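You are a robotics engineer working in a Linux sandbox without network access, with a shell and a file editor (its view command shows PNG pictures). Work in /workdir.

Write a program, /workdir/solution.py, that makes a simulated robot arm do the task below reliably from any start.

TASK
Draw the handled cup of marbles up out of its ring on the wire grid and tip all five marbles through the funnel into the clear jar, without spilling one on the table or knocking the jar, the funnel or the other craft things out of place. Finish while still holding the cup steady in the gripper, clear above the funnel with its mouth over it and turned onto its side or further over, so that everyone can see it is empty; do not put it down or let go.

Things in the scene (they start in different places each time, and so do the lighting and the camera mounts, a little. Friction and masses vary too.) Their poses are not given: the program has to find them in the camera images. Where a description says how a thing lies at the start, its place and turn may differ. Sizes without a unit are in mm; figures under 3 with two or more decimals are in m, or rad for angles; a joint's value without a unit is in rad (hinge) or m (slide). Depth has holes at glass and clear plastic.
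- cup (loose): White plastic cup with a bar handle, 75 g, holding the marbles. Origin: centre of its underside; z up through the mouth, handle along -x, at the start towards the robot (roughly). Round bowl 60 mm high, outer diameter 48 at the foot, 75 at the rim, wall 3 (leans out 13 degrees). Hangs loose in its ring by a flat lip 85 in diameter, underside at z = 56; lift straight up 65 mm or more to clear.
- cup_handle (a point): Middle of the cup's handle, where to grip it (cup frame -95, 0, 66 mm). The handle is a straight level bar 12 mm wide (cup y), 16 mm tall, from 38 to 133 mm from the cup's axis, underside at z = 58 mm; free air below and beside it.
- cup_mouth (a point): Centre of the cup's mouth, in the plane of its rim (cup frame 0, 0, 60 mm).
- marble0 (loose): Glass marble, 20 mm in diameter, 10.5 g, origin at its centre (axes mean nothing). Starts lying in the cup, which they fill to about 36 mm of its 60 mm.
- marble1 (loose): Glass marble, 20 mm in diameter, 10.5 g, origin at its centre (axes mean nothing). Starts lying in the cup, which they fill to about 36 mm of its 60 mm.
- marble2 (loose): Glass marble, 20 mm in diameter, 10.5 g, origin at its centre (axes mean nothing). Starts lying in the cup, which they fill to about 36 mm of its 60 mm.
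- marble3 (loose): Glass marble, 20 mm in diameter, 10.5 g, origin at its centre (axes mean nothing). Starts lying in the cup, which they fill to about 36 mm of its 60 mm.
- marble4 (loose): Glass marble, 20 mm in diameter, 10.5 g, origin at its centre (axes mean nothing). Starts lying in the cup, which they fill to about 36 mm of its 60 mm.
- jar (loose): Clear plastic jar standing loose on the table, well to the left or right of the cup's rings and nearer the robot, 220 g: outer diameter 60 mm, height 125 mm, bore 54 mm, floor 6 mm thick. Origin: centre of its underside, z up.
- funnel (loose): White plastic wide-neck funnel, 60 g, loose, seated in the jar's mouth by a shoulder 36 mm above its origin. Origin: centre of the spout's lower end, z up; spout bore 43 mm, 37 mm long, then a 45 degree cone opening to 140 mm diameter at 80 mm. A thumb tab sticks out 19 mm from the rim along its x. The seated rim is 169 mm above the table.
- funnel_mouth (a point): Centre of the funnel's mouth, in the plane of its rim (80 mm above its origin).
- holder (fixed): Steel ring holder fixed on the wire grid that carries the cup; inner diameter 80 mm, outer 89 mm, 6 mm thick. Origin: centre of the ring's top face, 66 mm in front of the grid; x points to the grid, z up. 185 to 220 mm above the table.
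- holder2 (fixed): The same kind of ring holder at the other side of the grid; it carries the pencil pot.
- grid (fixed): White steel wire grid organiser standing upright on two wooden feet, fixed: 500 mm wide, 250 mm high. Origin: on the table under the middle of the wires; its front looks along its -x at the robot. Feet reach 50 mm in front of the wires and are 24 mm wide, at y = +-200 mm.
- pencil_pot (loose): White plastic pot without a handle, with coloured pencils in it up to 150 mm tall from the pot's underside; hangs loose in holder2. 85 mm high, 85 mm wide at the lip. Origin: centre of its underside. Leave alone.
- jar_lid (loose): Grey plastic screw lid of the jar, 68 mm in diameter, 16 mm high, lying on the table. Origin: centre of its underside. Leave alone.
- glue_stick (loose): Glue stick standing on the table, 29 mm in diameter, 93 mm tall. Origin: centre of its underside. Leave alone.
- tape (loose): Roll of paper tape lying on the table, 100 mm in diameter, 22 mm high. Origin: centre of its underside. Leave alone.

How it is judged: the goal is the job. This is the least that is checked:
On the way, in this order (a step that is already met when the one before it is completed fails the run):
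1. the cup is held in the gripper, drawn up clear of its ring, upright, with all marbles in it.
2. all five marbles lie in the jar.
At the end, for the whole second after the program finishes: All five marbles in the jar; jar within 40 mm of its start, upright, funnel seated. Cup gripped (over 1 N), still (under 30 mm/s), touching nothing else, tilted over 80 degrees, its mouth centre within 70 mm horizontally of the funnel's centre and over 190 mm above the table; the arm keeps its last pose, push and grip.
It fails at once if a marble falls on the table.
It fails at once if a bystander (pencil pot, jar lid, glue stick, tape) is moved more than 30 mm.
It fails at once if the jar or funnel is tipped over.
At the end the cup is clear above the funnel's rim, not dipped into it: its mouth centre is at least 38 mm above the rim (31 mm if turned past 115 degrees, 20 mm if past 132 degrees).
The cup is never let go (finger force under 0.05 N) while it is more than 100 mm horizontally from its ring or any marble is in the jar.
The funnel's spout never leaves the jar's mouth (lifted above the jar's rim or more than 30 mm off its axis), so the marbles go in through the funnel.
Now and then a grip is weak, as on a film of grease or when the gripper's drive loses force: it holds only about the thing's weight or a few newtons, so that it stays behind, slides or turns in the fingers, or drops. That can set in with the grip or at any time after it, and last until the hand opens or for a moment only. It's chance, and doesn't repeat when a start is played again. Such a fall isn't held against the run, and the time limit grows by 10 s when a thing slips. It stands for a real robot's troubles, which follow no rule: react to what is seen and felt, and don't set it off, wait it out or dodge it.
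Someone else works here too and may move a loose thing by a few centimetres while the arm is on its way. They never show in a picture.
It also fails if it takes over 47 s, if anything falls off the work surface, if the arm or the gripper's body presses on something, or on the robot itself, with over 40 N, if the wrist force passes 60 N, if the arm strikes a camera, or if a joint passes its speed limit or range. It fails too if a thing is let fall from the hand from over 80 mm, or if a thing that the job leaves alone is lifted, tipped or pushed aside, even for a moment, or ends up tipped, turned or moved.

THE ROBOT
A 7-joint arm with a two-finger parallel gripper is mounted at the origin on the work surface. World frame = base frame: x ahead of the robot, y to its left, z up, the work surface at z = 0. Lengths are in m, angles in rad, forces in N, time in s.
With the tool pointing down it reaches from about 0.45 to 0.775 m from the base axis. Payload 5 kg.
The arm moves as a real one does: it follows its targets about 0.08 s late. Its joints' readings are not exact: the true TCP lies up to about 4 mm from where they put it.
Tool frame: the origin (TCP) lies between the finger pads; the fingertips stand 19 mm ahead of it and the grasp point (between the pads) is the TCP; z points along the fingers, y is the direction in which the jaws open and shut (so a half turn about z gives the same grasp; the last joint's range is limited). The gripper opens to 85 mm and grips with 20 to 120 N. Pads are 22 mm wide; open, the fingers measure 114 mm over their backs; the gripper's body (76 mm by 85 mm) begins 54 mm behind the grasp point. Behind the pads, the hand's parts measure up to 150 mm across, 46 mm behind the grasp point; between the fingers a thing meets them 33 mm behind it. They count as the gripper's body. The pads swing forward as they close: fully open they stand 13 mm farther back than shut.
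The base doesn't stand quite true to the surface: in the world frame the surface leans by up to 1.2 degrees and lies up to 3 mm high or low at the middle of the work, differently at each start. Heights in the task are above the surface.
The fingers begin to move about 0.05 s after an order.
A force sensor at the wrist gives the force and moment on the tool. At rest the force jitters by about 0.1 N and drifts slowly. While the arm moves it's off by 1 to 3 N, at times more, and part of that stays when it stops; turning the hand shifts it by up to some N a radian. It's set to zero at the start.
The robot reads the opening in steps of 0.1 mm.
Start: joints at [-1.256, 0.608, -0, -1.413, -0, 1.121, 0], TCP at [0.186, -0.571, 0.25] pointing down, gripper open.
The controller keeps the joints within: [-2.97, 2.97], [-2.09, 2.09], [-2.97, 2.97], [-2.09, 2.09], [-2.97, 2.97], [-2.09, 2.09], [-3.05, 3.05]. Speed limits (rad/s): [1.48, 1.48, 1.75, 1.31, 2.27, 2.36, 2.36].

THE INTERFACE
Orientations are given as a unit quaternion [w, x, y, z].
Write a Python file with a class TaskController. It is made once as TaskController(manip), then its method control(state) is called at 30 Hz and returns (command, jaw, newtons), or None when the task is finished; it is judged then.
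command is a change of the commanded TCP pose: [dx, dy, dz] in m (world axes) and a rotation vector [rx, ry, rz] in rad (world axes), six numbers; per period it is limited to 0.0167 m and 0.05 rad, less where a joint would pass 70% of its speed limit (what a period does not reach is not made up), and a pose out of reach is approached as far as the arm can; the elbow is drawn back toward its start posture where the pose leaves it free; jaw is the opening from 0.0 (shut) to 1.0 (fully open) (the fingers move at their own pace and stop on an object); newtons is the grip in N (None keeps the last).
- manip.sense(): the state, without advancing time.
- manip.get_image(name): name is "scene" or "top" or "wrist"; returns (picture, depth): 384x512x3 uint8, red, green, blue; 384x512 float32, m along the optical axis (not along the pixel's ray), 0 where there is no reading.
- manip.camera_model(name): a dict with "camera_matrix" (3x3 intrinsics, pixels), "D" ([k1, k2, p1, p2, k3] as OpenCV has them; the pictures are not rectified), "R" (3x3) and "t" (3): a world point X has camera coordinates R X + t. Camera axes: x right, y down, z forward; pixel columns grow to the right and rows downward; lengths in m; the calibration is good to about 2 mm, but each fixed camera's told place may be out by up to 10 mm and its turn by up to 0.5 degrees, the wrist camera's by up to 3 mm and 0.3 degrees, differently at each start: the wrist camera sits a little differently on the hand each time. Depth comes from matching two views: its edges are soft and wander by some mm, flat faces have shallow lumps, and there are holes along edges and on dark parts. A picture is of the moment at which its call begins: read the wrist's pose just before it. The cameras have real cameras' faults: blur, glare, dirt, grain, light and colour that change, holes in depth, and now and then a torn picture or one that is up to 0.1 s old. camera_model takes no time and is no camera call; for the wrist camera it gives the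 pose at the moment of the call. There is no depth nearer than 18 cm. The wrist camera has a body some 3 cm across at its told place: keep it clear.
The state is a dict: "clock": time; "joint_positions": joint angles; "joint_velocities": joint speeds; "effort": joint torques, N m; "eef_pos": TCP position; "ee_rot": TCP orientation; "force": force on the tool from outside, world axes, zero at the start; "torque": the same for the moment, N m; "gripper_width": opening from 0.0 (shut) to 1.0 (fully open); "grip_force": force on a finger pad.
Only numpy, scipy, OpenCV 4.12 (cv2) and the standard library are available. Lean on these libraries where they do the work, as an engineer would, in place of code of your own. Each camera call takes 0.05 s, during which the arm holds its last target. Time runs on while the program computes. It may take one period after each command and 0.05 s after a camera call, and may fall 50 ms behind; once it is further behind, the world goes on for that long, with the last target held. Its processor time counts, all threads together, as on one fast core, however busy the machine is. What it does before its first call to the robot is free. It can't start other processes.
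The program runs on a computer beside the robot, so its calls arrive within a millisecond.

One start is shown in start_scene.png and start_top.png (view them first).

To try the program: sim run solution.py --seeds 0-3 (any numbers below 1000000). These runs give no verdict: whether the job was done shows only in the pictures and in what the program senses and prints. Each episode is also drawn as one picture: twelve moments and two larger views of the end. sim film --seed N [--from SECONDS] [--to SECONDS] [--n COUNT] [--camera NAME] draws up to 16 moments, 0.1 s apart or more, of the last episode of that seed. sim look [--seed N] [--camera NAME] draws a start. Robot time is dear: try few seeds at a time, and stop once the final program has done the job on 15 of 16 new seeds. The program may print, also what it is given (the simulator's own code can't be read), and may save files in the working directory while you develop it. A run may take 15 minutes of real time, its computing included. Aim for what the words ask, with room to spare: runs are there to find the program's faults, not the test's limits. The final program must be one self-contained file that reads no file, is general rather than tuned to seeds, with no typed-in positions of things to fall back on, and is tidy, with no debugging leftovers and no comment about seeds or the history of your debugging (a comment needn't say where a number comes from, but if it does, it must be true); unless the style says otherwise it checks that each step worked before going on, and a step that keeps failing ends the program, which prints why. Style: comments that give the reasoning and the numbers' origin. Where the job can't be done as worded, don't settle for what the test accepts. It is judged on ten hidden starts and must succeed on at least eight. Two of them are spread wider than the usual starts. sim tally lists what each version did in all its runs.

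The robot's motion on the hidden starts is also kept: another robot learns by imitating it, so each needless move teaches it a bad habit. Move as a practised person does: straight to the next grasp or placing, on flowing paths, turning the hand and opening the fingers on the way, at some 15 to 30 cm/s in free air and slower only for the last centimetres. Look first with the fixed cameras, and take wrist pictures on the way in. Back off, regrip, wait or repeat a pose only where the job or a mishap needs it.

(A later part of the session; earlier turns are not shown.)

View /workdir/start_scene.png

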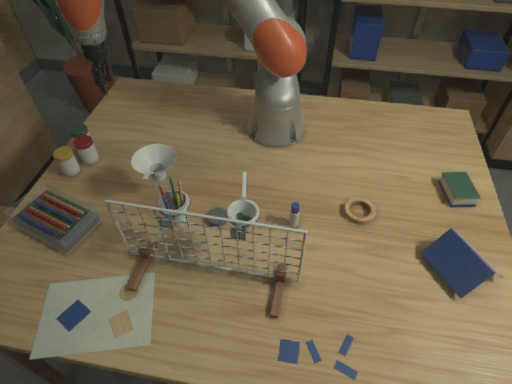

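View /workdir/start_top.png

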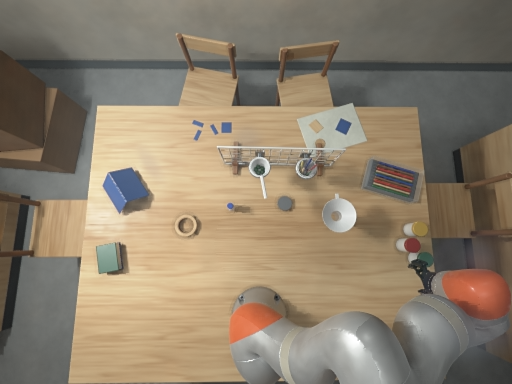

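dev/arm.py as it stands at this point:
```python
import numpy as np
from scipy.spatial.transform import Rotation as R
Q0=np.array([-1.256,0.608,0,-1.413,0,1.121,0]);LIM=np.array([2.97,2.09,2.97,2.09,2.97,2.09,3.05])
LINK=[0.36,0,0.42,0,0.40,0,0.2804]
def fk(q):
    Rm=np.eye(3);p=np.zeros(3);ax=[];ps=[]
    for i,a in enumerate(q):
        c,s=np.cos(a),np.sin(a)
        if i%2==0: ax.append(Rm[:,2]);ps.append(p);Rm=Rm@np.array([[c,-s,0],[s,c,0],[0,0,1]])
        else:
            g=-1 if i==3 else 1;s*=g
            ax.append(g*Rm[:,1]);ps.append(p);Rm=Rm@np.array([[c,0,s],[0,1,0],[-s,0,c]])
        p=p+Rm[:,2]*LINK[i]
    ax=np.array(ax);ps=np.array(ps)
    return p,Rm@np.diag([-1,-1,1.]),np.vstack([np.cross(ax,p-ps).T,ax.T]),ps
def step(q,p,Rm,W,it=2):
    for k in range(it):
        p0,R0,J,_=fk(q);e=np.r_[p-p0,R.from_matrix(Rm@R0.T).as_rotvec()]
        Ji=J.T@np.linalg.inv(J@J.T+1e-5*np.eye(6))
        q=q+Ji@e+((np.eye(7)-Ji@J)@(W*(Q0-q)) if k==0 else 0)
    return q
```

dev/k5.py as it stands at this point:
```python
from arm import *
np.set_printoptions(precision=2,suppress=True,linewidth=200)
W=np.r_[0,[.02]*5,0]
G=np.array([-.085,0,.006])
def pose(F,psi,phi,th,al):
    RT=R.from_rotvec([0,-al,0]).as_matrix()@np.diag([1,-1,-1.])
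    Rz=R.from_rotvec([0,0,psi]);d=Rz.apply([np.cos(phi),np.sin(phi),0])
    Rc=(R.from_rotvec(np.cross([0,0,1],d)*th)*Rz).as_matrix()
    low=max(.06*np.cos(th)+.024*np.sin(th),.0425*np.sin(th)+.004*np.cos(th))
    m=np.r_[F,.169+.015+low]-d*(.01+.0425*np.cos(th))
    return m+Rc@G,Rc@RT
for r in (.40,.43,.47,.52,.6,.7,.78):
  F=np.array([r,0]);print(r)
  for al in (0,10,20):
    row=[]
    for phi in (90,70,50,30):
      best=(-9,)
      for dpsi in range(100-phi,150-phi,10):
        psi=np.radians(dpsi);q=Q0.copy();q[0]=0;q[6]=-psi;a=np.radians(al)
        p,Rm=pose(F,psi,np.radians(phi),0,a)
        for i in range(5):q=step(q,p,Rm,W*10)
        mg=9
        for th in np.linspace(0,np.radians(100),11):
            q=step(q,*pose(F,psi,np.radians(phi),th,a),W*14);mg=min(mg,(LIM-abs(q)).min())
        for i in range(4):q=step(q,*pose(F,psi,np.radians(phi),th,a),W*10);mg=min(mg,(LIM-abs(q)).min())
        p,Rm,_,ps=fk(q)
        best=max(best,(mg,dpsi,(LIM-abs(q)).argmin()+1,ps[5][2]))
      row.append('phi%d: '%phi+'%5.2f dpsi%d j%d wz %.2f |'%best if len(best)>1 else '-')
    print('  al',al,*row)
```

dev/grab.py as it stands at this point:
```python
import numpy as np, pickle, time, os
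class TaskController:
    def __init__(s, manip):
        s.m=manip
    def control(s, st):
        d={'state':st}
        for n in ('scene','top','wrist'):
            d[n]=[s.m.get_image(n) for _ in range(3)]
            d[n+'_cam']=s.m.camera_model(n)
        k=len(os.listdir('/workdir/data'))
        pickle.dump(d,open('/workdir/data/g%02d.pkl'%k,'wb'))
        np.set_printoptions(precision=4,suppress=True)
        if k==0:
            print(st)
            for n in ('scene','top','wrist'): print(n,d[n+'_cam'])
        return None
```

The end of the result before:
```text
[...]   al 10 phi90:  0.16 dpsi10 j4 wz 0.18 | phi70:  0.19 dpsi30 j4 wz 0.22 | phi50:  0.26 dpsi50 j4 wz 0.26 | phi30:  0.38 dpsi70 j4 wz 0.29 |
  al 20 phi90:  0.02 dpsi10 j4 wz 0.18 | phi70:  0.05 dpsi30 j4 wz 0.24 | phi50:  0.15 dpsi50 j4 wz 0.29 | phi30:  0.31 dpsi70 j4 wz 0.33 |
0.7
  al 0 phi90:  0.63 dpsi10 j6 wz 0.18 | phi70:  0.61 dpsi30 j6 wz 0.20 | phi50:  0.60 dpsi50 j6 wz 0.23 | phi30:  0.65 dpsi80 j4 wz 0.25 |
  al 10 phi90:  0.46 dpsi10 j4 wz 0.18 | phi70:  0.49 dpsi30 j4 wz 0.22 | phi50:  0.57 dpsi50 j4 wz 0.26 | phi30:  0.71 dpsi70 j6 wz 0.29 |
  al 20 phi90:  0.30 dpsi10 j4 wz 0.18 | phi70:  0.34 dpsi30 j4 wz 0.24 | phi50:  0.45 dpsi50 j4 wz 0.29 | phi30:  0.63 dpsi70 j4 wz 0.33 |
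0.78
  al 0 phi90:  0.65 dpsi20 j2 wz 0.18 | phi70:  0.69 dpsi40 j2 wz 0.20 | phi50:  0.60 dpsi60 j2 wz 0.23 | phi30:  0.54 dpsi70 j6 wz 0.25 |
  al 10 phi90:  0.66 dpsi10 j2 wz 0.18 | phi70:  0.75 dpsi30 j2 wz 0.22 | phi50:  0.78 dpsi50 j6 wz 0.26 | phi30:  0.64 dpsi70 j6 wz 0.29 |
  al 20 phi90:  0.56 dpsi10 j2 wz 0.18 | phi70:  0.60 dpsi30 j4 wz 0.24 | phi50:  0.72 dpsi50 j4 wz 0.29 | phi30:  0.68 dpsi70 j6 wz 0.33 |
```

```bash
cd /workdir; sed -i 's/q=step(q,\*pose(F,psi,np.radians(phi),th,a),W\*14);mg=min(mg,(LIM-abs(q)).min())/q=step(q,*pose(F,psi,np.radians(phi),th,a),W*14);mg=min(mg,(LIM-abs(q)).min()) if th>.8 else 9/; s/range(100-phi,150-phi,10)/range(90-phi,135-phi,5)/; s/(.40,.43,.47,.52,.6,.7,.78)/(.40,.43,.47,.52,.6)/; s/(90,70,50,30)/(90,70,50,30,10)/' dev/k5.py; python dev/k5.py
```

```text
0.4
  al 0 phi90: -0.12 dpsi0 j4 wz 0.18 | phi70: -0.12 dpsi20 j4 wz 0.20 | phi50: -0.09 dpsi40 j4 wz 0.23 | phi30: -0.03 dpsi60 j4 wz 0.25 | phi10:  0.04 dpsi80 j4 wz 0.26 |
  al 10 phi90: -0.23 dpsi0 j4 wz 0.18 | phi70: -0.23 dpsi20 j4 wz 0.22 | phi50: -0.18 dpsi40 j4 wz 0.26 | phi30: -0.09 dpsi60 j4 wz 0.29 | phi10:  0.03 dpsi80 j4 wz 0.31 |
  al 20 phi90: -0.35 dpsi0 j4 wz 0.18 | phi70: -0.35 dpsi20 j4 wz 0.24 | phi50: -0.27 dpsi40 j4 wz 0.29 | phi30: -0.14 dpsi60 j4 wz 0.33 | phi10:  0.02 dpsi80 j4 wz 0.35 |
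0.43
  al 0 phi90: -0.05 dpsi0 j4 wz 0.18 | phi70: -0.04 dpsi20 j4 wz 0.20 | phi50: -0.01 dpsi40 j4 wz 0.23 | phi30:  0.05 dpsi60 j4 wz 0.25 | phi10:  0.12 dpsi80 j4 wz 0.26 |
  al 10 phi90: -0.17 dpsi0 j4 wz 0.18 | phi70: -0.16 dpsi20 j4 wz 0.22 | phi50: -0.11 dpsi40 j4 wz 0.26 | phi30: -0.01 dpsi60 j4 wz 0.29 | phi10:  0.10 dpsi80 j4 wz 0.31 |
  al 20 phi90: -0.29 dpsi0 j4 wz 0.18 | phi70: -0.28 dpsi20 j4 wz 0.24 | phi50: -0.20 dpsi40 j4 wz 0.29 | phi30: -0.07 dpsi60 j4 wz 0.33 | phi10:  0.10 dpsi80 j4 wz 0.35 |
0.47
  al 0 phi90:  0.05 dpsi0 j4 wz 0.18 | phi70:  0.06 dpsi20 j4 wz 0.20 | phi50:  0.09 dpsi40 j4 wz 0.23 | phi30:  0.15 dpsi60 j4 wz 0.25 | phi10:  0.23 dpsi80 j6 wz 0.26 |
  al 10 phi90: -0.07 dpsi0 j4 wz 0.18 | phi70: -0.07 dpsi20 j4 wz 0.22 | phi50: -0.01 dpsi40 j4 wz 0.26 | phi30:  0.09 dpsi60 j4 wz 0.29 | phi10:  0.21 dpsi80 j4 wz 0.31 |
  al 20 phi90: -0.20 dpsi0 j4 wz 0.18 | phi70: -0.19 dpsi20 j4 wz 0.24 | phi50: -0.11 dpsi40 j4 wz 0.29 | phi30:  0.03 dpsi60 j4 wz 0.33 | phi10:  0.20 dpsi80 j4 wz 0.35 |
0.52
  al 0 phi90:  0.19 dpsi0 j4 wz 0.18 | phi70:  0.19 dpsi20 j4 wz 0.20 | phi50:  0.23 dpsi40 j6 wz 0.23 | phi30:  0.29 dpsi60 j6 wz 0.25 | phi10:  0.35 dpsi80 j6 wz 0.26 |
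  al 10 phi90:  0.05 dpsi0 j4 wz 0.18 | phi70:  0.06 dpsi20 j4 wz 0.22 | phi50:  0.12 dpsi40 j4 wz 0.26 | phi30:  0.23 dpsi60 j4 wz 0.29 | phi10:  0.36 dpsi80 j6 wz 0.31 |
  al 20 phi90: -0.08 dpsi0 j4 wz 0.18 | phi70: -0.07 dpsi20 j4 wz 0.24 | phi50:  0.02 dpsi40 j4 wz 0.29 | phi30:  0.16 dpsi60 j4 wz 0.33 | phi10:  0.34 dpsi80 j4 wz 0.35 |
0.6
  al 0 phi90:  0.42 dpsi0 j6 wz 0.18 | phi70:  0.41 dpsi20 j6 wz 0.20 | phi50:  0.42 dpsi45 j6 wz 0.23 | phi30:  0.47 dpsi65 j6 wz 0.25 | phi10:  0.55 dpsi90 j6 wz 0.26 |
  al 10 phi90:  0.27 dpsi0 j4 wz 0.18 | phi70:  0.28 dpsi20 j4 wz 0.22 | phi50:  0.35 dpsi40 j4 wz 0.26 | phi30:  0.46 dpsi60 j6 wz 0.29 | phi10:  0.54 dpsi85 j6 wz 0.31 |
  al 20 phi90:  0.12 dpsi0 j4 wz 0.18 | phi70:  0.14 dpsi20 j4 wz 0.24 | phi50:  0.24 dpsi40 j4 wz 0.29 | phi30:  0.39 dpsi60 j4 wz 0.33 | phi10:  0.56 dpsi85 j6 wz 0.35 |
```

```bash
cd /workdir; cat > dev/w.py <<'E'
import numpy as np,pickle,cv2
def cloud(z,c):
    v,u=np.nonzero(z>0)
    n=cv2.undistortPoints(np.c_[u,v].astype('f8')[:,None],c['camera_matrix'],c['D'])[:,0]
    P=np.c_[n,np.ones(len(n))]*z[v,u][:,None]
    return (P-c['t'])@c['R'],v,u
log,ims=pickle.load(open('data/kin.pkl','rb'))
r1=[];r2=[]
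for st,c,(im,z) in ims:
    P,v,u=cloud(z,c)
    col=cv2.applyColorMap(np.clip((P[:,2]-.15)/.09*255,0,255).astype('u1')[:,None],cv2.COLORMAP_TURBO)[:,0]
    a=np.zeros_like(im);a[v,u]=col;r1.append(a)
    m=P[:,2]>.14;c0=np.median(P[m],0);b=np.zeros((512,512,3),'u1')
    for i in np.nonzero(m)[0][np.argsort(P[m,2])]: cv2.circle(b,(int(256-(P[i,1]-c0[1])*2000),int(200-(P[i,0]-c0[0])*2000)),1,col[i].tolist(),-1)
    r2.append(b)
cv2.imwrite('pics/w.png',np.vstack([np.hstack(r1),np.hstack(r2)]))
E
python dev/w.py
```

View /workdir/pics/w.png

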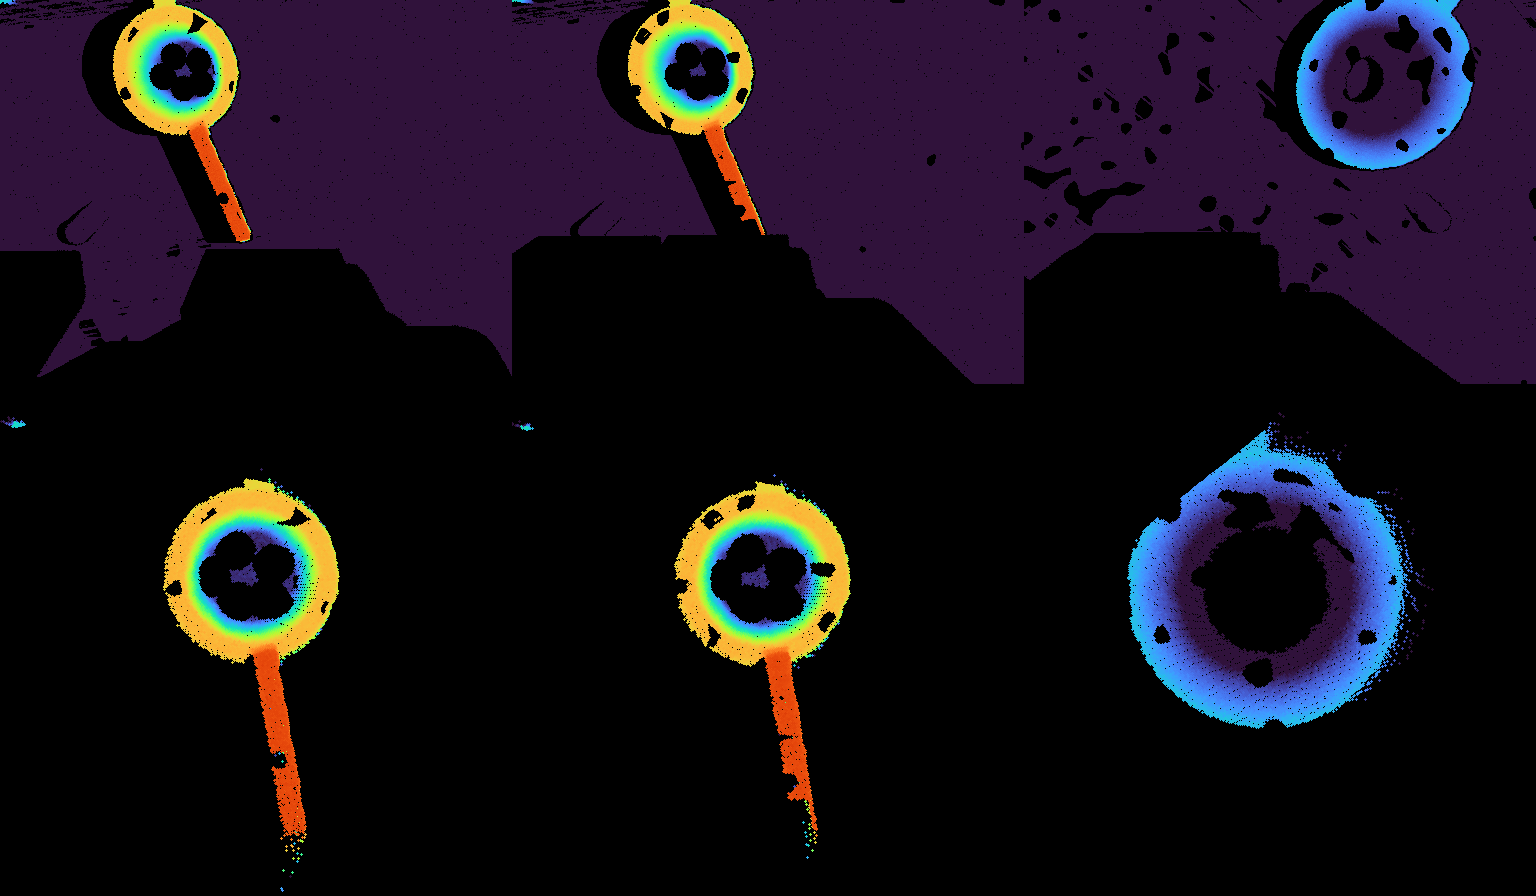

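```bash
cd /workdir; cat > solution.py <<'E'
"""Lift the cup of marbles out of its ring and pour them through the funnel."""
from collections import deque, namedtuple

import cv2
import numpy as np
from scipy.optimize import least_squares
from scipy.spatial.transform import Rotation, Slerp

cv2.setNumThreads(1)  # all threads' time is charged, so more of them gain nothing

# ---- Sizes from the task description (m) ----
CUP_HEIGHT, FOOT_R, BORE_R, LIP_R, LIP_THICK = 0.060, 0.024, 0.0345, 0.0425, 0.004
HANDLE_END, HANDLE_WIDTH = 0.133, 0.012
HANDLE_TOP, HANDLE_MID = 0.014, 0.006  # above the cup's mouth
FUNNEL_R, FUNNEL_RIM = 0.070, 0.169
GRID_HEIGHT, GRID_HALF = 0.250, 0.250
PENCIL_TOP = 0.290
JAW_SPAN = 0.085
PERIOD, CAMERA_TIME, ARM_LAG = 1 / 30, 0.05, 0.07

GRIP_POINT = np.array([-0.088, 0.0, HANDLE_MID - 0.003])
GRIP_FORCE = 80.0
JAW_READY = 0.045 / JAW_SPAN
LIFT = 0.070
RIM_GAP = 0.018
AIM_SHORT = 0.018
TILT_ARRIVE, TILT_SLOW, TILT_END = np.radians([45, 66, 102])
FREE_SPEED, TURN_RATE, ACCEL = 0.26, 1.1, 0.6

UP = np.array([0.0, 0.0, 1.0])
TOOL_DOWN = Rotation.from_rotvec([np.pi, 0, 0])

Pose = namedtuple("Pose", "p r")
Cup = namedtuple("Cup", "mouth yaw")


class Failure(Exception):
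    """A step kept failing; the message says why."""


def heading(angle):
    return np.array([np.cos(angle), np.sin(angle), 0.0])


def yawed(angle):
    return Rotation.from_rotvec(np.multiply.outer(angle, UP))


def smoothstep(u):
    u = np.clip(u, 0, 1)
    return u * u * (3 - 2 * u)


def beyond(value, slack):
    return np.sign(value) * np.maximum(np.abs(value) - slack, 0)


def bezier(points, u):
    a, b, c, d = points
    u = u[:, None]
    return (1 - u) ** 3 * a + 3 * u * (1 - u) ** 2 * b + 3 * u * u * (1 - u) * c + u ** 3 * d


# ------------------------------------------------------------------ perception

class Camera:
    def __init__(self, manip, name):
        self.manip, self.name = manip, name
        model = manip.camera_model(name)
        pixels = np.mgrid[:384, :512][::-1].reshape(2, -1).T.astype(np.float32)
        flat = cv2.undistortPoints(pixels[:, None], model["camera_matrix"], model["D"])
        self.rays = np.dstack([flat.reshape(384, 512, 2), np.ones((384, 512), np.float32)])

    def shoot(self):
        self.model = self.manip.camera_model(self.name)
        self.picture, self.depth = self.manip.get_image(self.name)

    def cloud(self, stride=1):
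        depth = self.depth[::stride, ::stride]
        seen = depth > 0
        local = self.rays[::stride, ::stride][seen] * depth[seen][:, None]
        return (local - self.model["t"]) @ self.model["R"]


def in_work_area(P):
    return P[(P[:, 0] > 0.17) & (P[:, 0] < 0.9) & (np.abs(P[:, 1]) < 0.65)]


def fit_table(P):
    P = P[::7]
    A = np.c_[P[:, :2], np.ones(len(P))]
    plane = np.zeros(3)
    for band in (0.04, 0.015, 0.008):
        near = np.abs(P[:, 2] - A @ plane) < band
        plane = np.linalg.lstsq(A[near], P[near, 2], rcond=None)[0]
    return plane


def levelled(P, plane):
    return np.c_[P[:, :2], P[:, 2] - P[:, :2] @ plane[:2] - plane[2]]


def ring_peaks(xy, inner, outer, count, cell=0.005):
    """Centres of the best filled annuli that have free space around them."""
    if len(xy) < 20:
        return
    origin = xy.min(0) - outer
    index = np.rint((xy - origin) / cell).astype(int)
    filled = np.zeros(index.max(0) + int(outer / cell) + 2, np.float32)
    filled[index[:, 0], index[:, 1]] = 1
    n = int((outer + 0.025) / cell)
    r = np.hypot(*np.mgrid[-n:n + 1, -n:n + 1]) * cell
    ring, around = (r >= inner) & (r <= outer), (r > outer + 0.008) & (r <= n * cell)
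    kernel = ring / ring.sum() - 0.7 * around / around.sum() - 0.3 * (r < 0.6 * inner) / (r < 0.6 * inner).sum()
    score = cv2.filter2D(filled, -1, kernel.astype(np.float32), borderType=cv2.BORDER_CONSTANT)
    for _ in range(count):
        _, best, _, at = cv2.minMaxLoc(score)
        yield origin + cell * np.array(at[::-1]), best
        cv2.circle(score, at, int(outer / cell), -1, -1)


def find_funnel(H):
    H = H[(H[:, 2] > FUNNEL_RIM - 0.038) & (H[:, 2] < FUNNEL_RIM + 0.008)]
    for centre, score in ring_peaks(H[:, :2], 0.040, FUNNEL_R, 2):
        Q = H[np.hypot(*(H[:, :2] - centre).T) < FUNNEL_R + 0.015]
        if score < 0.2 or len(Q) < 100:
            continue
        fit = least_squares(
            lambda c: np.hypot(*(Q[:, :2] - c).T) - (FUNNEL_R - (FUNNEL_RIM - Q[:, 2])),
            centre, loss="cauchy", f_scale=0.005, x_scale=0.01, max_nfev=12)
        if np.mean(np.abs(fit.fun) < 0.010) > 0.6:
            return fit.x
    return None


def find_grid(H):
    xy = H[(np.abs(H[:, 2] - GRID_HEIGHT) < 0.015) & (H[:, 0] > 0.35), :2]
    if len(xy) < 40:
        return None
    best = np.zeros(0, int)
    for angle in np.radians(np.arange(-35, 35.5, 1)):
        offset = xy @ heading(angle)[:2]
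        counts, edges = np.histogram(offset, np.arange(0, 1.2, 0.005))
        on = np.flatnonzero(np.abs(offset - edges[counts.argmax()] - 0.0025) < 0.006)
        if len(on) > len(best):
            best = on
    line = cv2.fitLine(xy[best].astype(np.float32), cv2.DIST_HUBER, 0, 1e-4, 1e-3).ravel()
    along = line[:2] * np.sign(line[1])
    ends = np.percentile((xy[best] - line[2:]) @ along, [1, 99])
    if ends[1] - ends[0] < GRID_HALF:
        return None
    return line[2:] + along * ends.mean(), along


def fit_cup(P, centre, slack, cell):
    """The cup whose rim lies about `centre`, or None."""
    offset = P[:, :2] - centre
    r = np.hypot(*offset.T)
    on_rim = np.abs(r - (BORE_R + LIP_R) / 2) < 0.006
    if on_rim.sum() < 20:
        return None
    rim = np.percentile(P[on_rim, 2], 65)
    bar = (r > 0.055) & (r < HANDLE_END + 0.005) & (np.abs(P[:, 2] - rim - HANDLE_TOP) < 0.003 + 3 * slack)
    yaws = np.radians(np.arange(-70, 71, 2))
    across = np.abs(offset[bar] @ np.array([-np.sin(yaws), np.cos(yaws)]))
    behind = offset[bar] @ np.array([np.cos(yaws), np.sin(yaws)]) < 0
    on_bar = behind & (across < HANDLE_WIDTH / 2 + slack)
    votes = on_bar.sum(0) - (behind & (across > 0.012 + slack) & (across < 0.025)).sum(0)
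    k = votes.argmax()
    B = P[bar][on_bar[:, k]]
    length = cell * len(np.unique(np.floor(r[bar][on_bar[:, k]] / cell)))
    if votes[k] < 10 or length < 0.035:
        return None
    L = P[(r < LIP_R + 0.008) & (np.abs(P[:, 2] - rim) < 2 * slack)]

    def misfit(v):
        lip = np.hypot(*(L[:, :2] - v[:2]).T) - (BORE_R + LIP_R) / 2
        side = (B[:, :2] - v[:2]) @ [-np.sin(v[2]), np.cos(v[2])]
        return np.r_[beyond(lip, 0.002), beyond(side, 0.003)]

    v = least_squares(misfit, np.r_[centre, yaws[k]], loss="soft_l1", f_scale=0.003,
                      x_scale=[0.01, 0.01, 0.1], max_nfev=12).x
    return Cup(np.r_[v[:2], np.median(B[:, 2]) - HANDLE_TOP], v[2])


def find_cup(H):
    H = H[(H[:, 2] > 0.172) & (H[:, 2] < 0.262)]
    for centre, _ in ring_peaks(H[:, :2], 0.030, 0.046, 4):
        cup = fit_cup(H, centre, 0.004, 0.005)
        if cup:
            return cup
    return None


def find_cup_near(P, guess):
    P = P[(np.hypot(*(P[:, :2] - guess[:2]).T) < 0.18) & (np.abs(P[:, 2] - guess[2]) < 0.035)]
    Q = P[np.hypot(*(P[:, :2] - guess[:2]).T) < 0.085]
    for centre, _ in ring_peaks(Q[:, :2], 0.030, 0.044, 1, 0.003):
        return fit_cup(P, centre, 0.0015, 0.005)
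    return None


def find_pot(H, grid, cup):
    middle, along = grid
    offset = H[:, :2] - middle
    front = offset @ [-along[1], along[0]]
    keep = ((H[:, 2] > 0.18) & (H[:, 2] < 0.31) & (front > 0.02) & (front < 0.115)
            & (np.abs(offset @ along) < GRID_HALF) & (np.hypot(*(H[:, :2] - cup.mouth[:2]).T) > 0.085))
    if keep.sum() < 30:
        return None
    return middle + along * np.median(offset[keep] @ along) + 0.066 * np.array([-along[1], along[0]])


# ---------------------------------------------------------------------- motion

class Path:
    """TCP poses, timed by a speed limit and a turn limit at each and by ACCEL."""

    def __init__(self, p, r, speed, turn=TURN_RATE):
        move = np.linalg.norm(np.diff(p, axis=0), axis=1)
        angle = (r[1:] * r[:-1].inv()).magnitude()
        step = np.maximum(np.hypot(move, 0.2 * angle), 1e-7)
        speed, turn = (np.broadcast_to(x, len(p))[1:] for x in (speed, turn))
        v = np.r_[0, step / np.maximum(np.maximum(move / speed, angle / turn), 1e-6)]
        v[-1] = 0
        for i in range(1, len(v)):
            v[i] = min(v[i], np.sqrt(v[i - 1] ** 2 + 2 * ACCEL * step[i - 1]))
        for i in range(len(v) - 2, 0, -1):
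            v[i] = min(v[i], np.sqrt(v[i + 1] ** 2 + 2 * ACCEL * step[i]))
        self.t = np.r_[0, np.cumsum(2 * step / (v[1:] + v[:-1]))]
        self.p, self.r, self.duration = p, Slerp(self.t, r), self.t[-1]

    def at(self, t):
        t = np.clip(t, 0, self.duration)
        return Pose(np.array([np.interp(t, self.t, c) for c in self.p.T]), self.r(t))


class Glide:
    """Follows a jumping value smoothly: two first-order lags in a row."""

    def __init__(self, size, lag):
        self.goal, self.half, self.value, self.lag = np.zeros(size), np.zeros(size), np.zeros(size), lag

    def advance(self):
        k = PERIOD / (PERIOD + self.lag)
        self.half += k * (self.goal - self.half)
        self.value += k * (self.half - self.value)
        return self.value

    def left(self):
        return np.abs(self.goal - self.value)


def grip_pose(cup):
    return Pose(cup.mouth + yawed(cup.yaw).apply(GRIP_POINT), yawed(cup.yaw) * TOOL_DOWN)


def reach_path(start, goal):
    drop = 0.07
    over = goal.p + drop * UP
    top = over[2] + 0.11
    chord = goal.p - start.p
    first = start.p + 0.45 * chord
    first[2] = top
    u = np.linspace(0, 1, 120)
    p = np.vstack([bezier([start.p, first, over + 0.11 * UP, over], u),
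                   np.linspace(over, goal.p, 30)[1:]])
    r = Slerp([0, 1], Rotation.concatenate([start.r, goal.r]))(np.r_[smoothstep(u / 0.8), np.ones(29)])
    left = np.linalg.norm(p - goal.p, axis=1)
    return Path(p, r, np.interp(left, [0.02, 0.10, 0.25], [0.08, 0.14, FREE_SPEED]))


def underside(tilt):
    """How far the tilted cup hangs below the centre of its mouth."""
    c, s = np.cos(tilt), np.sin(tilt)
    return np.maximum(CUP_HEIGHT * c + FOOT_R * s, LIP_R * s + LIP_THICK * np.maximum(c, 0))


def pour_course(cup, funnel, bow, rise):
    """Mouth positions, cup orientations and tilts from the ring to the end of the pour."""
    reach, bearing = np.hypot(*funnel[:2]), np.arctan2(funnel[1], funnel[0])
    side = np.sign(funnel[1] - cup.mouth[1])
    hand = 0.27
    wrist_reach = min(np.hypot(reach, hand), 0.68)
    swing = np.arccos(np.clip((wrist_reach ** 2 - reach ** 2 - hand ** 2) / (2 * reach * hand), -1, 1))
    direction = bearing + side * swing
    ahead = heading(direction)
    final_yaw = direction - side * np.interp(reach, [0.42, 0.52], np.radians([10, 35]))

    tip = np.linspace(TILT_ARRIVE, TILT_END, 58)
    over = (funnel - np.outer(AIM_SHORT + BORE_R * np.cos(tip), ahead) + np.outer(RIM_GAP + underside(tip), UP))
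    clear = cup.mouth + LIFT * UP
    chord = (over[0] - clear) * [1, 1, 0]
    inward = -heading(np.arctan2(*(clear + chord / 2)[1::-1]))
    u = np.linspace(0, 1, 100)
    carry = bezier([clear, clear + (0.035 + rise) * UP, over[0] - 0.35 * chord + (0.035 + rise) * UP, over[0]], u)
    done = np.r_[0, np.cumsum(np.linalg.norm(np.diff(carry, axis=0), axis=1))]
    share = done / done[-1]
    carry = carry + np.outer(bow * 16 * (u * (1 - u)) ** 2, inward)
    lift = np.linspace(cup.mouth, clear, 30)[:-1]

    mouth = np.vstack([lift, carry, over[1:]])
    yaw = cup.yaw + (final_yaw - cup.yaw) * np.r_[np.zeros(len(lift)), smoothstep(share), np.ones(len(tip) - 1)]
    lean = TILT_ARRIVE * np.clip(1 - (done[-1] - done) / min(0.14, 0.6 * done[-1]), 0, 1) ** 2
    tilt = np.r_[np.zeros(len(lift)), lean, tip[1:]]
    in_cup = yawed(-final_yaw).apply(np.cross(UP, ahead))
    return mouth, yawed(yaw) * Rotation.from_rotvec(np.outer(tilt, in_cup)), tilt


BODY = np.array([[0, 0, -0.004, 0.043], [0, 0, -0.045, 0.030], [-0.06, 0, 0.006, 0.012],
                 [-0.125, 0, 0.006, 0.012], [-0.088, 0, 0.0, 0.022], [-0.088, 0, 0.055, 0.055]])


def clearance(mouth, r, grid, pot):
    centres = mouth[:, None] + np.einsum("nij,kj->nki", r.as_matrix(), BODY[:, :3])
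    xy, z = centres[..., :2], centres[..., 2]
    middle, along = grid
    on_grid = middle + np.clip((xy - middle) @ along, -GRID_HALF, GRID_HALF)[..., None] * along
    to_grid = np.hypot(np.linalg.norm(xy - on_grid, axis=-1), np.maximum(z - GRID_HEIGHT, 0))
    to_pot = np.hypot(np.maximum(np.linalg.norm(xy - pot, axis=-1) - 0.055, 0), np.maximum(z - PENCIL_TOP, 0))
    return (to_grid - BODY[:, 3]).min(), (to_pot - BODY[:, 3]).min()


def pour_path(cup, held, funnel, grid, pot):
    best = None
    for bow in (0.0, 0.03, 0.06, 0.09, 0.12):
        for rise in (0.0, 0.035, 0.07, 0.11, 0.15):
            mouth, r, tilt = pour_course(cup, funnel, bow, rise)
            p, tool = mouth + r.apply(held.p), r * held.r
            to_grid, to_pot = clearance(mouth[::3], r[::3], grid, pot)
            fold = np.linalg.norm(p - 0.28 * tool.apply(UP) - 0.36 * UP, axis=1).min()
            cost = (np.linalg.norm(np.diff(mouth, axis=0), axis=1).sum() + rise
                    + 30 * (max(0.018 - to_grid, 0) + max(0.030 - to_pot, 0) + max(0.43 - fold, 0)))
            if best is None or cost < best[0]:
                best = cost, p, tool, tilt, mouth, (bow, rise, to_grid, to_pot, fold)
    _, p, tool, tilt, mouth, info = best
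    speed = np.interp(np.linalg.norm(mouth - cup.mouth, axis=1), [0.02, LIFT, 0.14], [0.08, 0.15, FREE_SPEED])
    turn = np.interp(tilt, [0.5 * TILT_ARRIVE, TILT_ARRIVE, TILT_SLOW, np.radians(90), TILT_END],
                     [TURN_RATE, 0.7, 0.2, 0.2, 0.4])
    path = Path(p, tool, speed, turn)
    path.info = info
    return path, tilt


# ------------------------------------------------------------------ controller

class TaskController:
    def __init__(self, manip):
        self.manip = manip
        self.cameras = {name: Camera(manip, name) for name in ("scene", "top", "wrist")}
        self.script = self.run()
        self.jaw = 1.0
        self.target = None
        self.sent = deque(maxlen=8)

    def control(self, state):
        self.state = state
        self.pose = Pose(np.array(state["eef_pos"]), Rotation.from_quat(state["ee_rot"], scalar_first=True))
        if self.target is None:
            self.target = self.pose
        try:
            goal = next(self.script, None)
        except Failure as failure:
            print("Stopped:", failure)
            return None
        if goal is None:
            return None
        move, turn = goal.p - self.target.p, (goal.r * self.target.r.inv()).as_rotvec()
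        scale = 1 / max(1, np.linalg.norm(move) / 0.0165, np.linalg.norm(turn) / 0.049)
        move, turn = scale * move, scale * turn
        self.target = Pose(self.target.p + move, Rotation.from_rotvec(turn) * self.target.r)
        return np.r_[move, turn], self.jaw, GRIP_FORCE

    def hold(self, seconds):
        for _ in range(round(seconds / PERIOD)):
            yield self.target

    def survey(self):
        self.views = {}
        for name in ("scene", "top"):
            camera = self.cameras[name]
            camera.shoot()
            P = in_work_area(camera.cloud())
            plane = fit_table(P)
            H = levelled(P, plane)
            H = H[H[:, 2] > 0.12]
            self.views[name] = dict(plane=plane, cup=find_cup(H), funnel=find_funnel(H), H=H)
        scene = self.views["scene"]
        self.grid = find_grid(scene["H"])
        self.pot = find_pot(scene["H"], self.grid, scene["cup"])
        print({n: (v["cup"], v["funnel"]) for n, v in self.views.items()}, self.grid, self.pot)
        self.plane = np.mean([v["plane"] for v in self.views.values()], axis=0)
        mouth = np.mean([v["cup"].mouth for v in self.views.values()], axis=0)
        mouth[2] += self.plane @ np.r_[mouth[:2], 1]
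        return Cup(mouth, np.mean([v["cup"].yaw for v in self.views.values()]))

    def reach(self, cup):
        planned = grip_pose(cup)
        path = reach_path(self.target, planned)
        shift = Glide(4, 0.09)
        self.jaw = JAW_READY
        looks = deque(path.t[np.argmax(np.linalg.norm(path.p - planned.p, axis=1) < d)] for d in (0.17, 0.125, 0.09, 0.065))
        found, tables, t = [], [], 0.0
        wrist = self.cameras["wrist"]
        while t < path.duration or shift.left().max() > 0.0005:
            t += PERIOD
            look = looks and t >= looks[0]
            pose, s = path.at(t + look * CAMERA_TIME / 2), shift.advance()
            yield Pose(pose.p + s[:3], yawed(s[3]) * pose.r)
            if look:
                looks.popleft()
                wrist.shoot()
                t += CAMERA_TIME
                P = wrist.cloud(2)
                seen = find_cup_near(P, cup.mouth)
                print("wrist", round(self.state["clock"], 2), seen)
                if seen:
                    found.append(np.r_[seen.mouth, seen.yaw])
                    h = levelled(P, self.plane)[:, 2]
                    tables.append(np.median(h[np.abs(h) < 0.03]))
                    v = np.median(found[-3:], axis=0)
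                    cup = Cup(v[:3], v[3])
                    now = grip_pose(cup)
                    shift.goal = np.r_[now.p - planned.p, (now.r * planned.r.inv()).as_rotvec()[2]]
        self.plane[2] += np.median(tables)
        return cup

    def run(self):
        cup = self.survey()
        cup = yield from self.reach(cup)
        yield from self.hold(0.1)
        print("err", self.target.p - self.pose.p)
        self.jaw = 0.0
        yield self.target
        spots = [v["funnel"] + (cup.mouth - v["cup"].mouth)[:2] for v in self.views.values()]
        xy = np.mean(spots, axis=0)
        funnel = np.r_[xy, self.plane @ np.r_[xy, 1] + FUNNEL_RIM]
        off = (cup.mouth - self.views["scene"]["cup"].mouth)[:2]
        path, tilt = pour_path(cup, Pose(GRIP_POINT, TOOL_DOWN), funnel, (self.grid[0] + off, self.grid[1]), self.pot + off)
        print(spots, funnel, path.info, path.duration)
        yield from self.hold(0.5)
        t, last = 0.0, -1
        while t < path.duration:
            t += PERIOD
            look = t - last > 0.5
            yield path.at(t + look * CAMERA_TIME / 2)
            if look:
                last = t
                self.cameras["wrist"].shoot()
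                t += CAMERA_TIME
        yield from self.hold(0.6)
        for c in self.cameras.values():
            c.shoot()
E
cat > dev/rec.py <<'E'

# ---- dev recorder
import pickle as _pk, os as _os, time as _tm
np.set_printoptions(precision=4, suppress=True, linewidth=200)
_Base = TaskController
class _M:
    def __init__(s, m): s.m=m; s.ims=[]
    def sense(s): return s.m.sense()
    def camera_model(s,n): return s.m.camera_model(n)
    def get_image(s,n):
        st=s.m.sense(); c=s.m.camera_model(n); r=s.m.get_image(n); s.ims.append((n,st,c,r)); return r
class TaskController(_Base):
    def __init__(s, m):
        s._m=_M(m); s._log=[]; super().__init__(s._m)
    def control(s, st):
        r=super().control(st)
        s._log.append((st,r,s.target.p,s.target.r.as_quat()))
        if r is None or st['clock']>40 or len(s._log)%100000==0:
            k=len([f for f in _os.listdir('/workdir/data') if f[0]=='r'])
            _pk.dump((s._log,s._m.ims),open('/workdir/data/r%03d.pkl'%k,'wb')); print('rec',k)
            return None
        return r
E
cat > dev/go.sh <<'E'
#!/bin/bash
cd /workdir; cat solution.py dev/rec.py $2 > dev/cur.py; sim run dev/cur.py --seeds $1
E
chmod +x dev/go.sh
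cat > dev/off.py <<'E'
import sys,pickle,time;sys.path.insert(0,'.')
from solution import *
np.set_printoptions(precision=3,suppress=True,linewidth=200)
class M:
    def __init__(s,d):s.d=d;s.k=0
    def camera_model(s,n):return s.d[n+'_cam']
    def get_image(s,n):return s.d[n][s.k]
for k in range(8):
    m=M(pickle.load(open('data/g%02d.pkl'%k,'rb')));c=TaskController(m)
    for m.k in range(2):
        t=time.time();c.survey();
    print(time.time()-t)
E
python dev/off.py | sed 's/array//g;s/np.float64//g'
```

```text
{'scene': (Cup(mouth=([ 0.559, -0.079,  0.211]), yaw=(0.17797413835434794)), ([0.465, 0.258])), 'top': (Cup(mouth=([ 0.566, -0.078,  0.204]), yaw=(0.16561873457544166)), ([0.477, 0.259]))} (([ 0.626, -0.   ]), ([0.09 , 0.996], dtype=float32)) [0.572 0.135]
{'scene': (Cup(mouth=([ 0.559, -0.077,  0.21 ]), yaw=(0.19645451352730994)), ([0.467, 0.258])), 'top': (Cup(mouth=([ 0.566, -0.079,  0.206]), yaw=(0.1615547469533486)), ([0.476, 0.26 ]))} (([ 0.625, -0.002]), ([0.091, 0.996], dtype=float32)) [0.571 0.135]
0.09385061264038086
{'scene': (Cup(mouth=([ 0.571, -0.062,  0.204]), yaw=(-0.121522099148243)), ([ 0.569, -0.27 ])), 'top': (Cup(mouth=([ 0.564, -0.069,  0.201]), yaw=(-0.17564685984613934)), ([ 0.568, -0.277]))} (([0.627, 0.062]), ([-0.018,  1.   ], dtype=float32)) [0.559 0.162]
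{'scene': (Cup(mouth=([ 0.571, -0.062,  0.204]), yaw=(-0.10218363023113286)), ([ 0.57, -0.27])), 'top': (Cup(mouth=([ 0.565, -0.069,  0.204]), yaw=(-0.15932768987402823)), ([ 0.566, -0.278]))} (([0.627, 0.062]), ([-0.019,  1.   ], dtype=float32)) [0.559 0.161]
0.11335444450378418
{'scene': (Cup(mouth=([ 0.639, -0.075,  0.194]), yaw=(0.25598048456453243)), ([0.534, 0.38 ])), 'top': (Cup(mouth=([ 0.643, -0.08 ,  0.191]), yaw=(0.2673298942577663)), ([0.546, 0.372]))} (([0.706, 0.014]), ([0.064, 0.998], dtype=float32)) [0.647 0.135]
{'scene': (Cup(mouth=([ 0.638, -0.075,  0.192]), yaw=(0.2589451092665651)), ([0.535, 0.381])), 'top': (Cup(mouth=([ 0.645, -0.08 ,  0.192]), yaw=(0.25751755404014226)), ([0.545, 0.376]))} (([0.705, 0.016]), ([0.069, 0.998], dtype=float32)) [0.648 0.135]
0.08600664138793945
{'scene': (Cup(mouth=([ 0.614, -0.063,  0.216]), yaw=(-0.18034493678663227)), ([ 0.563, -0.37 ])), 'top': (Cup(mouth=([ 0.596, -0.049,  0.215]), yaw=(-0.2009444812180247)), ([ 0.552, -0.361]))} (([0.665, 0.07 ]), ([-0.074,  0.997], dtype=float32)) [0.591 0.166]
{'scene': (Cup(mouth=([ 0.613, -0.062,  0.218]), yaw=(-0.18679200075398217)), ([ 0.562, -0.37 ])), 'top': (Cup(mouth=([ 0.598, -0.048,  0.215]), yaw=(-0.19058917001654702)), ([ 0.548, -0.361]))} (([0.664, 0.07 ]), ([-0.078,  0.997], dtype=float32)) [0.59  0.168]
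0.20044851303100586
{'scene': (Cup(mouth=([0.618, 0.152, 0.202]), yaw=(-0.08232871691151245)), ([ 0.477, -0.267])), 'top': (Cup(mouth=([0.61 , 0.156, 0.202]), yaw=(-0.12414353470873837)), ([ 0.47 , -0.263]))} (([0.674, 0.048]), ([0.028, 1.   ], dtype=float32)) [ 0.606 -0.02 ]
{'scene': (Cup(mouth=([0.617, 0.152, 0.202]), yaw=(-0.08881666724135155)), ([ 0.477, -0.266])), 'top': (Cup(mouth=([0.61 , 0.157, 0.2  ]), yaw=(-0.12212532171122896)), ([ 0.47 , -0.262]))} (([0.674, 0.05 ]), ([0.025, 1.   ], dtype=float32)) [ 0.606 -0.019]
0.0936133861541748
{'scene': (Cup(mouth=([ 0.579, -0.027,  0.214]), yaw=(0.2658783542807509)), ([0.362, 0.317])), 'top': (Cup(mouth=([ 0.569, -0.028,  0.211]), yaw=(0.2457102100351291)), ([0.363, 0.324]))} (([0.644, 0.072]), ([0.065, 0.998], dtype=float32)) [0.585 0.173]
{'scene': (Cup(mouth=([ 0.58 , -0.026,  0.215]), yaw=(0.2666254969224183)), ([0.362, 0.317])), 'top': (Cup(mouth=([ 0.569, -0.028,  0.214]), yaw=(0.22857585200485347)), ([0.364, 0.323]))} (([0.644, 0.07 ]), ([0.069, 0.998], dtype=float32)) [0.585 0.171]
0.10034036636352539
{'scene': (Cup(mouth=([0.655, 0.107, 0.209]), yaw=(-0.32300658032468726)), ([0.497, 0.25 ])), 'top': (Cup(mouth=([0.638, 0.105, 0.211]), yaw=(-0.33690427596827666)), ([0.484, 0.249]))} (([ 0.713, -0.006]), ([0.015, 1.   ], dtype=float32)) [ 0.646 -0.121]
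{'scene': (Cup(mouth=([0.655, 0.107, 0.211]), yaw=(-0.3249395073225551)), ([0.497, 0.25 ])), 'top': (Cup(mouth=([0.638, 0.106, 0.21 ]), yaw=(-0.3363843850399594)), ([0.484, 0.25 ]))} (([ 0.713, -0.006]), ([0.017, 1.   ], dtype=float32)) [ 0.645 -0.121]
0.20672273635864258
{'scene': (Cup(mouth=([ 0.595, -0.09 ,  0.189]), yaw=(0.32336288364319576)), ([0.366, 0.372])), 'top': (Cup(mouth=([ 0.593, -0.099,  0.186]), yaw=(0.3013037266039506)), ([0.364, 0.365]))} (([0.66 , 0.011]), ([0.05 , 0.999], dtype=float32)) [0.6   0.137]
{'scene': (Cup(mouth=([ 0.595, -0.09 ,  0.187]), yaw=(0.31397262463392955)), ([0.365, 0.371])), 'top': (Cup(mouth=([ 0.594, -0.099,  0.183]), yaw=(0.3284619690708585)), ([0.364, 0.364]))} (([0.66 , 0.008]), ([0.05 , 0.999], dtype=float32)) [0.6   0.134]
0.08731770515441895
```

```bash
cd /workdir; cat > dev/plan.py <<'E'
import sys,time;sys.path.insert(0,'.')
from solution import *
import arm
np.set_printoptions(precision=3,suppress=True,linewidth=220)
W=np.r_[0,[.02]*5,0];VM=np.array([1.48,1.48,1.75,1.31,2.27,2.36,2.36])
rng=np.random.default_rng(int(sys.argv[1]) if len(sys.argv)>1 else 0)
def follow(q,path,extra=0):
    mg=9;sp=np.zeros(7);j=0
    for t in np.arange(0,path.duration+extra,PERIOD):
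        P=path.at(t);q2=arm.step(q,P.p,P.r.as_matrix(),W);sp=np.maximum(sp,abs(q2-q)*30/VM);q=q2
        m=arm.LIM-abs(q)
        if m.min()<mg:mg=m.min();j=m.argmin()+1
    return q,'m %5.2f j%d v %.2f j%d T %.1f'%(mg,j,sp.max(),sp.argmax()+1,path.duration)
for k in range(40):
    g=np.array([rng.uniform(.60,.74),rng.uniform(-.09,.09)]);a=rng.uniform(-.14,.14);al=np.array([-np.sin(a),np.cos(a)]);fr=np.array([-al[1],al[0]])
    s=rng.choice([-1,1]);c=g+.066*fr+s*rng.uniform(.09,.14)*al;pot=g+.066*fr-s*rng.uniform(.09,.14)*al
    cup=Cup(np.r_[c,rng.uniform(.189,.224)],a+rng.uniform(-.4,.4))
    f=np.r_[rng.uniform(.33,min(.6,g[0]-.04)),g[1]+rng.choice([-1,1])*rng.uniform(.25,.45),.169]
    p,Rm,_,_=arm.fk(arm.Q0)
    q,s1=follow(arm.Q0,reach_path(Pose(p,Rotation.from_matrix(Rm)),grip_pose(cup)),.6)
    t=time.time();path,tilt=pour_path(cup,Pose(GRIP_POINT,TOOL_DOWN),f,(g,al),pot);t=time.time()-t
    q,s2=follow(q,path,2)
    print(c,f[:2],'%.2f'%np.hypot(*f[:2]),s1,'|',s2,np.array(path.info),'%.2f'%t)
E
python dev/plan.py
```

```text
[ 0.607 -0.163] [ 0.477 -0.478] 0.68 m  0.46 j4 v 0.24 j2 T 3.7 | m  0.46 j4 v 0.56 j1 T 7.0 [0.    0.    0.023 0.168 0.561] 0.04
[0.636 0.03 ] [ 0.411 -0.424] 0.59 m  0.38 j4 v 0.29 j1 T 4.3 | m  0.29 j4 v 0.69 j1 T 7.2 [0.03  0.    0.023 0.046 0.509] 0.03
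[0.532 0.05 ] [0.49  0.312] 0.58 m  0.19 j4 v 0.31 j4 T 4.1 | m  0.19 j4 v 0.61 j1 T 6.2 [0.    0.    0.023 0.103 0.476] 0.04
[0.643 0.102] [0.582 0.302] 0.66 m  0.32 j4 v 0.31 j4 T 4.5 | m  0.50 j6 v 0.51 j1 T 6.4 [0.    0.    0.023 0.102 0.577] 0.04
[0.611 0.076] [ 0.353 -0.449] 0.57 m  0.28 j4 v 0.32 j4 T 4.4 | m  0.17 j4 v 0.72 j1 T 7.4 [0.03  0.    0.023 0.038 0.471] 0.02
[ 0.656 -0.16 ] [ 0.392 -0.307] 0.50 m  0.58 j4 v 0.25 j7 T 3.7 | m  0.22 j4 v 0.51 j1 T 7.1 [0.    0.    0.023 0.106 0.487] 0.03
[0.603 0.058] [0.429 0.217] 0.48 m  0.29 j4 v 0.32 j4 T 4.3 | m  0.19 j4 v 0.53 j1 T 6.4 [0.    0.    0.023 0.105 0.476] 0.03
[ 0.62  -0.037] [0.586 0.419] 0.72 m  0.43 j4 v 0.25 j2 T 4.0 | m  0.45 j4 v 0.58 j1 T 7.3 [0.09  0.15  0.023 0.002 0.559] 0.02
[ 0.641 -0.112] [0.361 0.395] 0.54 m  0.53 j4 v 0.23 j1 T 3.8 | m  0.24 j4 v 0.78 j1 T 7.0 [0.03  0.    0.023 0.039 0.495] 0.03
[ 0.646 -0.045] [0.57  0.499] 0.76 m  0.43 j4 v 0.26 j1 T 4.0 | m  0.51 j4 v 0.54 j4 T 7.6 [0.09  0.15  0.023 0.022 0.576] 0.03
[ 0.61  -0.157] [0.341 0.348] 0.49 m  0.51 j4 v 0.26 j7 T 3.7 | m  0.11 j4 v 0.76 j1 T 7.1 [0.06  0.    0.023 0.041 0.451] 0.02
[ 0.628 -0.217] [ 0.557 -0.348] 0.66 m  0.57 j4 v 0.24 j1 T 3.7 | m  0.52 j6 v 0.47 j1 T 6.3 [0.    0.    0.023 0.119 0.594] 0.02
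[ 0.596 -0.123] [0.364 0.295] 0.47 m  0.39 j4 v 0.26 j2 T 3.8 | m  0.07 j4 v 0.68 j1 T 7.3 [0.06  0.    0.023 0.03  0.437] 0.02
[ 0.625 -0.1  ] [0.589 0.334] 0.68 m  0.48 j4 v 0.24 j1 T 3.9 | m  0.42 j4 v 0.63 j1 T 7.2 [ 0.12   0.15  -0.001 -0.001  0.549] 0.03
[0.601 0.12 ] [ 0.442 -0.399] 0.60 m  0.25 j4 v 0.34 j4 T 4.4 | m  0.13 j4 v 0.69 j1 T 7.4 [0.06  0.    0.023 0.045 0.457] 0.02
[ 0.524 -0.119] [0.53  0.238] 0.58 m  0.18 j4 v 0.30 j2 T 3.8 | m  0.18 j4 v 0.63 j1 T 6.9 [ 0.     0.     0.023 -0.043  0.474] 0.02
[ 0.587 -0.141] [0.568 0.34 ] 0.66 m  0.40 j4 v 0.24 j2 T 3.6 | m  0.40 j4 v 0.68 j1 T 7.2 [0.09  0.15  0.023 0.003 0.543] 0.03
[ 0.575 -0.041] [ 0.58  -0.311] 0.66 m  0.30 j4 v 0.28 j2 T 3.9 | m  0.30 j4 v 0.48 j1 T 6.9 [0.03  0.    0.023 0.167 0.515] 0.03
[ 0.642 -0.164] [0.482 0.32 ] 0.58 m  0.56 j4 v 0.23 j1 T 3.7 | m  0.28 j4 v 0.75 j1 T 6.9 [0.06  0.    0.023 0.046 0.506] 0.03
[ 0.562 -0.135] [ 0.582 -0.363] 0.69 m  0.30 j4 v 0.26 j2 T 3.6 | m  0.19 j4 v 0.48 j7 T 7.0 [0.09  0.    0.017 0.159 0.478] 0.04
[0.573 0.059] [ 0.465 -0.455] 0.65 m  0.26 j4 v 0.33 j4 T 4.4 | m  0.20 j4 v 0.66 j1 T 7.4 [0.12  0.11  0.023 0.033 0.479] 0.03
[0.571 0.082] [0.563 0.383] 0.68 m  0.24 j4 v 0.34 j4 T 4.4 | m  0.30 j4 v 0.54 j1 T 6.9 [0.    0.    0.023 0.106 0.513] 0.02
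[ 0.647 -0.192] [ 0.512 -0.381] 0.64 m  0.54 j4 v 0.26 j1 T 3.8 | m  0.44 j6 v 0.52 j1 T 6.3 [0.    0.    0.023 0.137 0.601] 0.02
[0.633 0.087] [0.462 0.441] 0.64 m  0.31 j4 v 0.31 j4 T 4.4 | m  0.43 j6 v 0.66 j1 T 6.7 [0.    0.    0.023 0.1   0.565] 0.03
[0.549 0.208] [ 0.347 -0.334] 0.48 m  0.16 j4 v 0.38 j4 T 4.7 | m  0.08 j4 v 0.67 j1 T 7.6 [0.03  0.035 0.023 0.034 0.438] 0.02
[ 0.604 -0.154] [0.521 0.376] 0.64 m  0.43 j4 v 0.25 j2 T 3.8 | m  0.29 j4 v 0.68 j1 T 7.6 [0.12  0.15  0.023 0.033 0.509] 0.03
[0.637 0.07 ] [ 0.44  -0.282] 0.52 m  0.31 j4 v 0.31 j4 T 4.5 | m  0.26 j4 v 0.66 j1 T 6.7 [0.03  0.    0.023 0.049 0.501] 0.03
[ 0.625 -0.06 ] [0.595 0.508] 0.78 m  0.42 j4 v 0.27 j1 T 4.1 | m  0.45 j4 v 0.67 j4 T 7.9 [0.09  0.15  0.023 0.027 0.559] 0.03
[ 0.62  -0.094] [ 0.484 -0.223] 0.53 m  0.47 j4 v 0.24 j2 T 3.8 | m  0.30 j4 v 0.48 j7 T 6.7 [0.    0.    0.023 0.16  0.513] 0.02
[ 0.588 -0.187] [ 0.515 -0.491] 0.71 m  0.46 j4 v 0.26 j7 T 3.5 | m  0.46 j4 v 0.49 j1 T 7.3 [0.    0.    0.023 0.133 0.562] 0.02
[ 0.645 -0.094] [0.599 0.335] 0.69 m  0.48 j4 v 0.25 j1 T 3.9 | m  0.53 j4 v 0.62 j1 T 7.1 [ 0.06   0.15   0.023 -0.005  0.582] 0.02
[0.55  0.095] [ 0.378 -0.442] 0.58 m  0.20 j4 v 0.36 j4 T 4.4 | m  0.05 j4 v 0.71 j1 T 7.2 [0.06  0.    0.023 0.033 0.429] 0.03
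[0.6   0.114] [ 0.428 -0.319] 0.53 m  0.25 j4 v 0.34 j4 T 4.5 | m  0.19 j4 v 0.66 j1 T 7.1 [0.03  0.    0.023 0.033 0.476] 0.03
[0.666 0.044] [ 0.39  -0.416] 0.57 m  0.39 j4 v 0.29 j1 T 4.4 | m  0.30 j4 v 0.71 j1 T 7.2 [0.03  0.    0.023 0.047 0.514] 0.03
[0.529 0.155] [0.421 0.487] 0.64 m  0.12 j4 v 0.39 j4 T 4.5 | m  0.20 j4 v 0.61 j1 T 6.9 [0.    0.    0.023 0.116 0.48 ] 0.03
[0.661 0.032] [0.422 0.235] 0.48 m  0.41 j4 v 0.28 j1 T 4.3 | m  0.19 j4 v 0.60 j1 T 6.5 [0.    0.    0.023 0.084 0.478] 0.03
[0.65  0.109] [ 0.593 -0.256] 0.65 m  0.30 j4 v 0.32 j4 T 4.7 | m  0.47 j6 v 0.62 j1 T 6.9 [ 0.09   0.15   0.023 -0.001  0.582] 0.03
[0.607 0.108] [0.47  0.316] 0.57 m  0.23 j4 v 0.36 j4 T 4.6 | m  0.36 j6 v 0.52 j1 T 6.7 [0.    0.    0.023 0.15  0.541] 0.03
[ 0.557 -0.195] [ 0.524 -0.441] 0.69 m  0.34 j4 v 0.25 j2 T 3.5 | m  0.34 j4 v 0.46 j1 T 6.9 [0.    0.    0.023 0.166 0.527] 0.03
[ 0.658 -0.088] [0.445 0.376] 0.58 m  0.47 j4 v 0.28 j1 T 4.1 | m  0.24 j4 v 0.71 j1 T 7.3 [0.06  0.    0.023 0.039 0.493] 0.02
```

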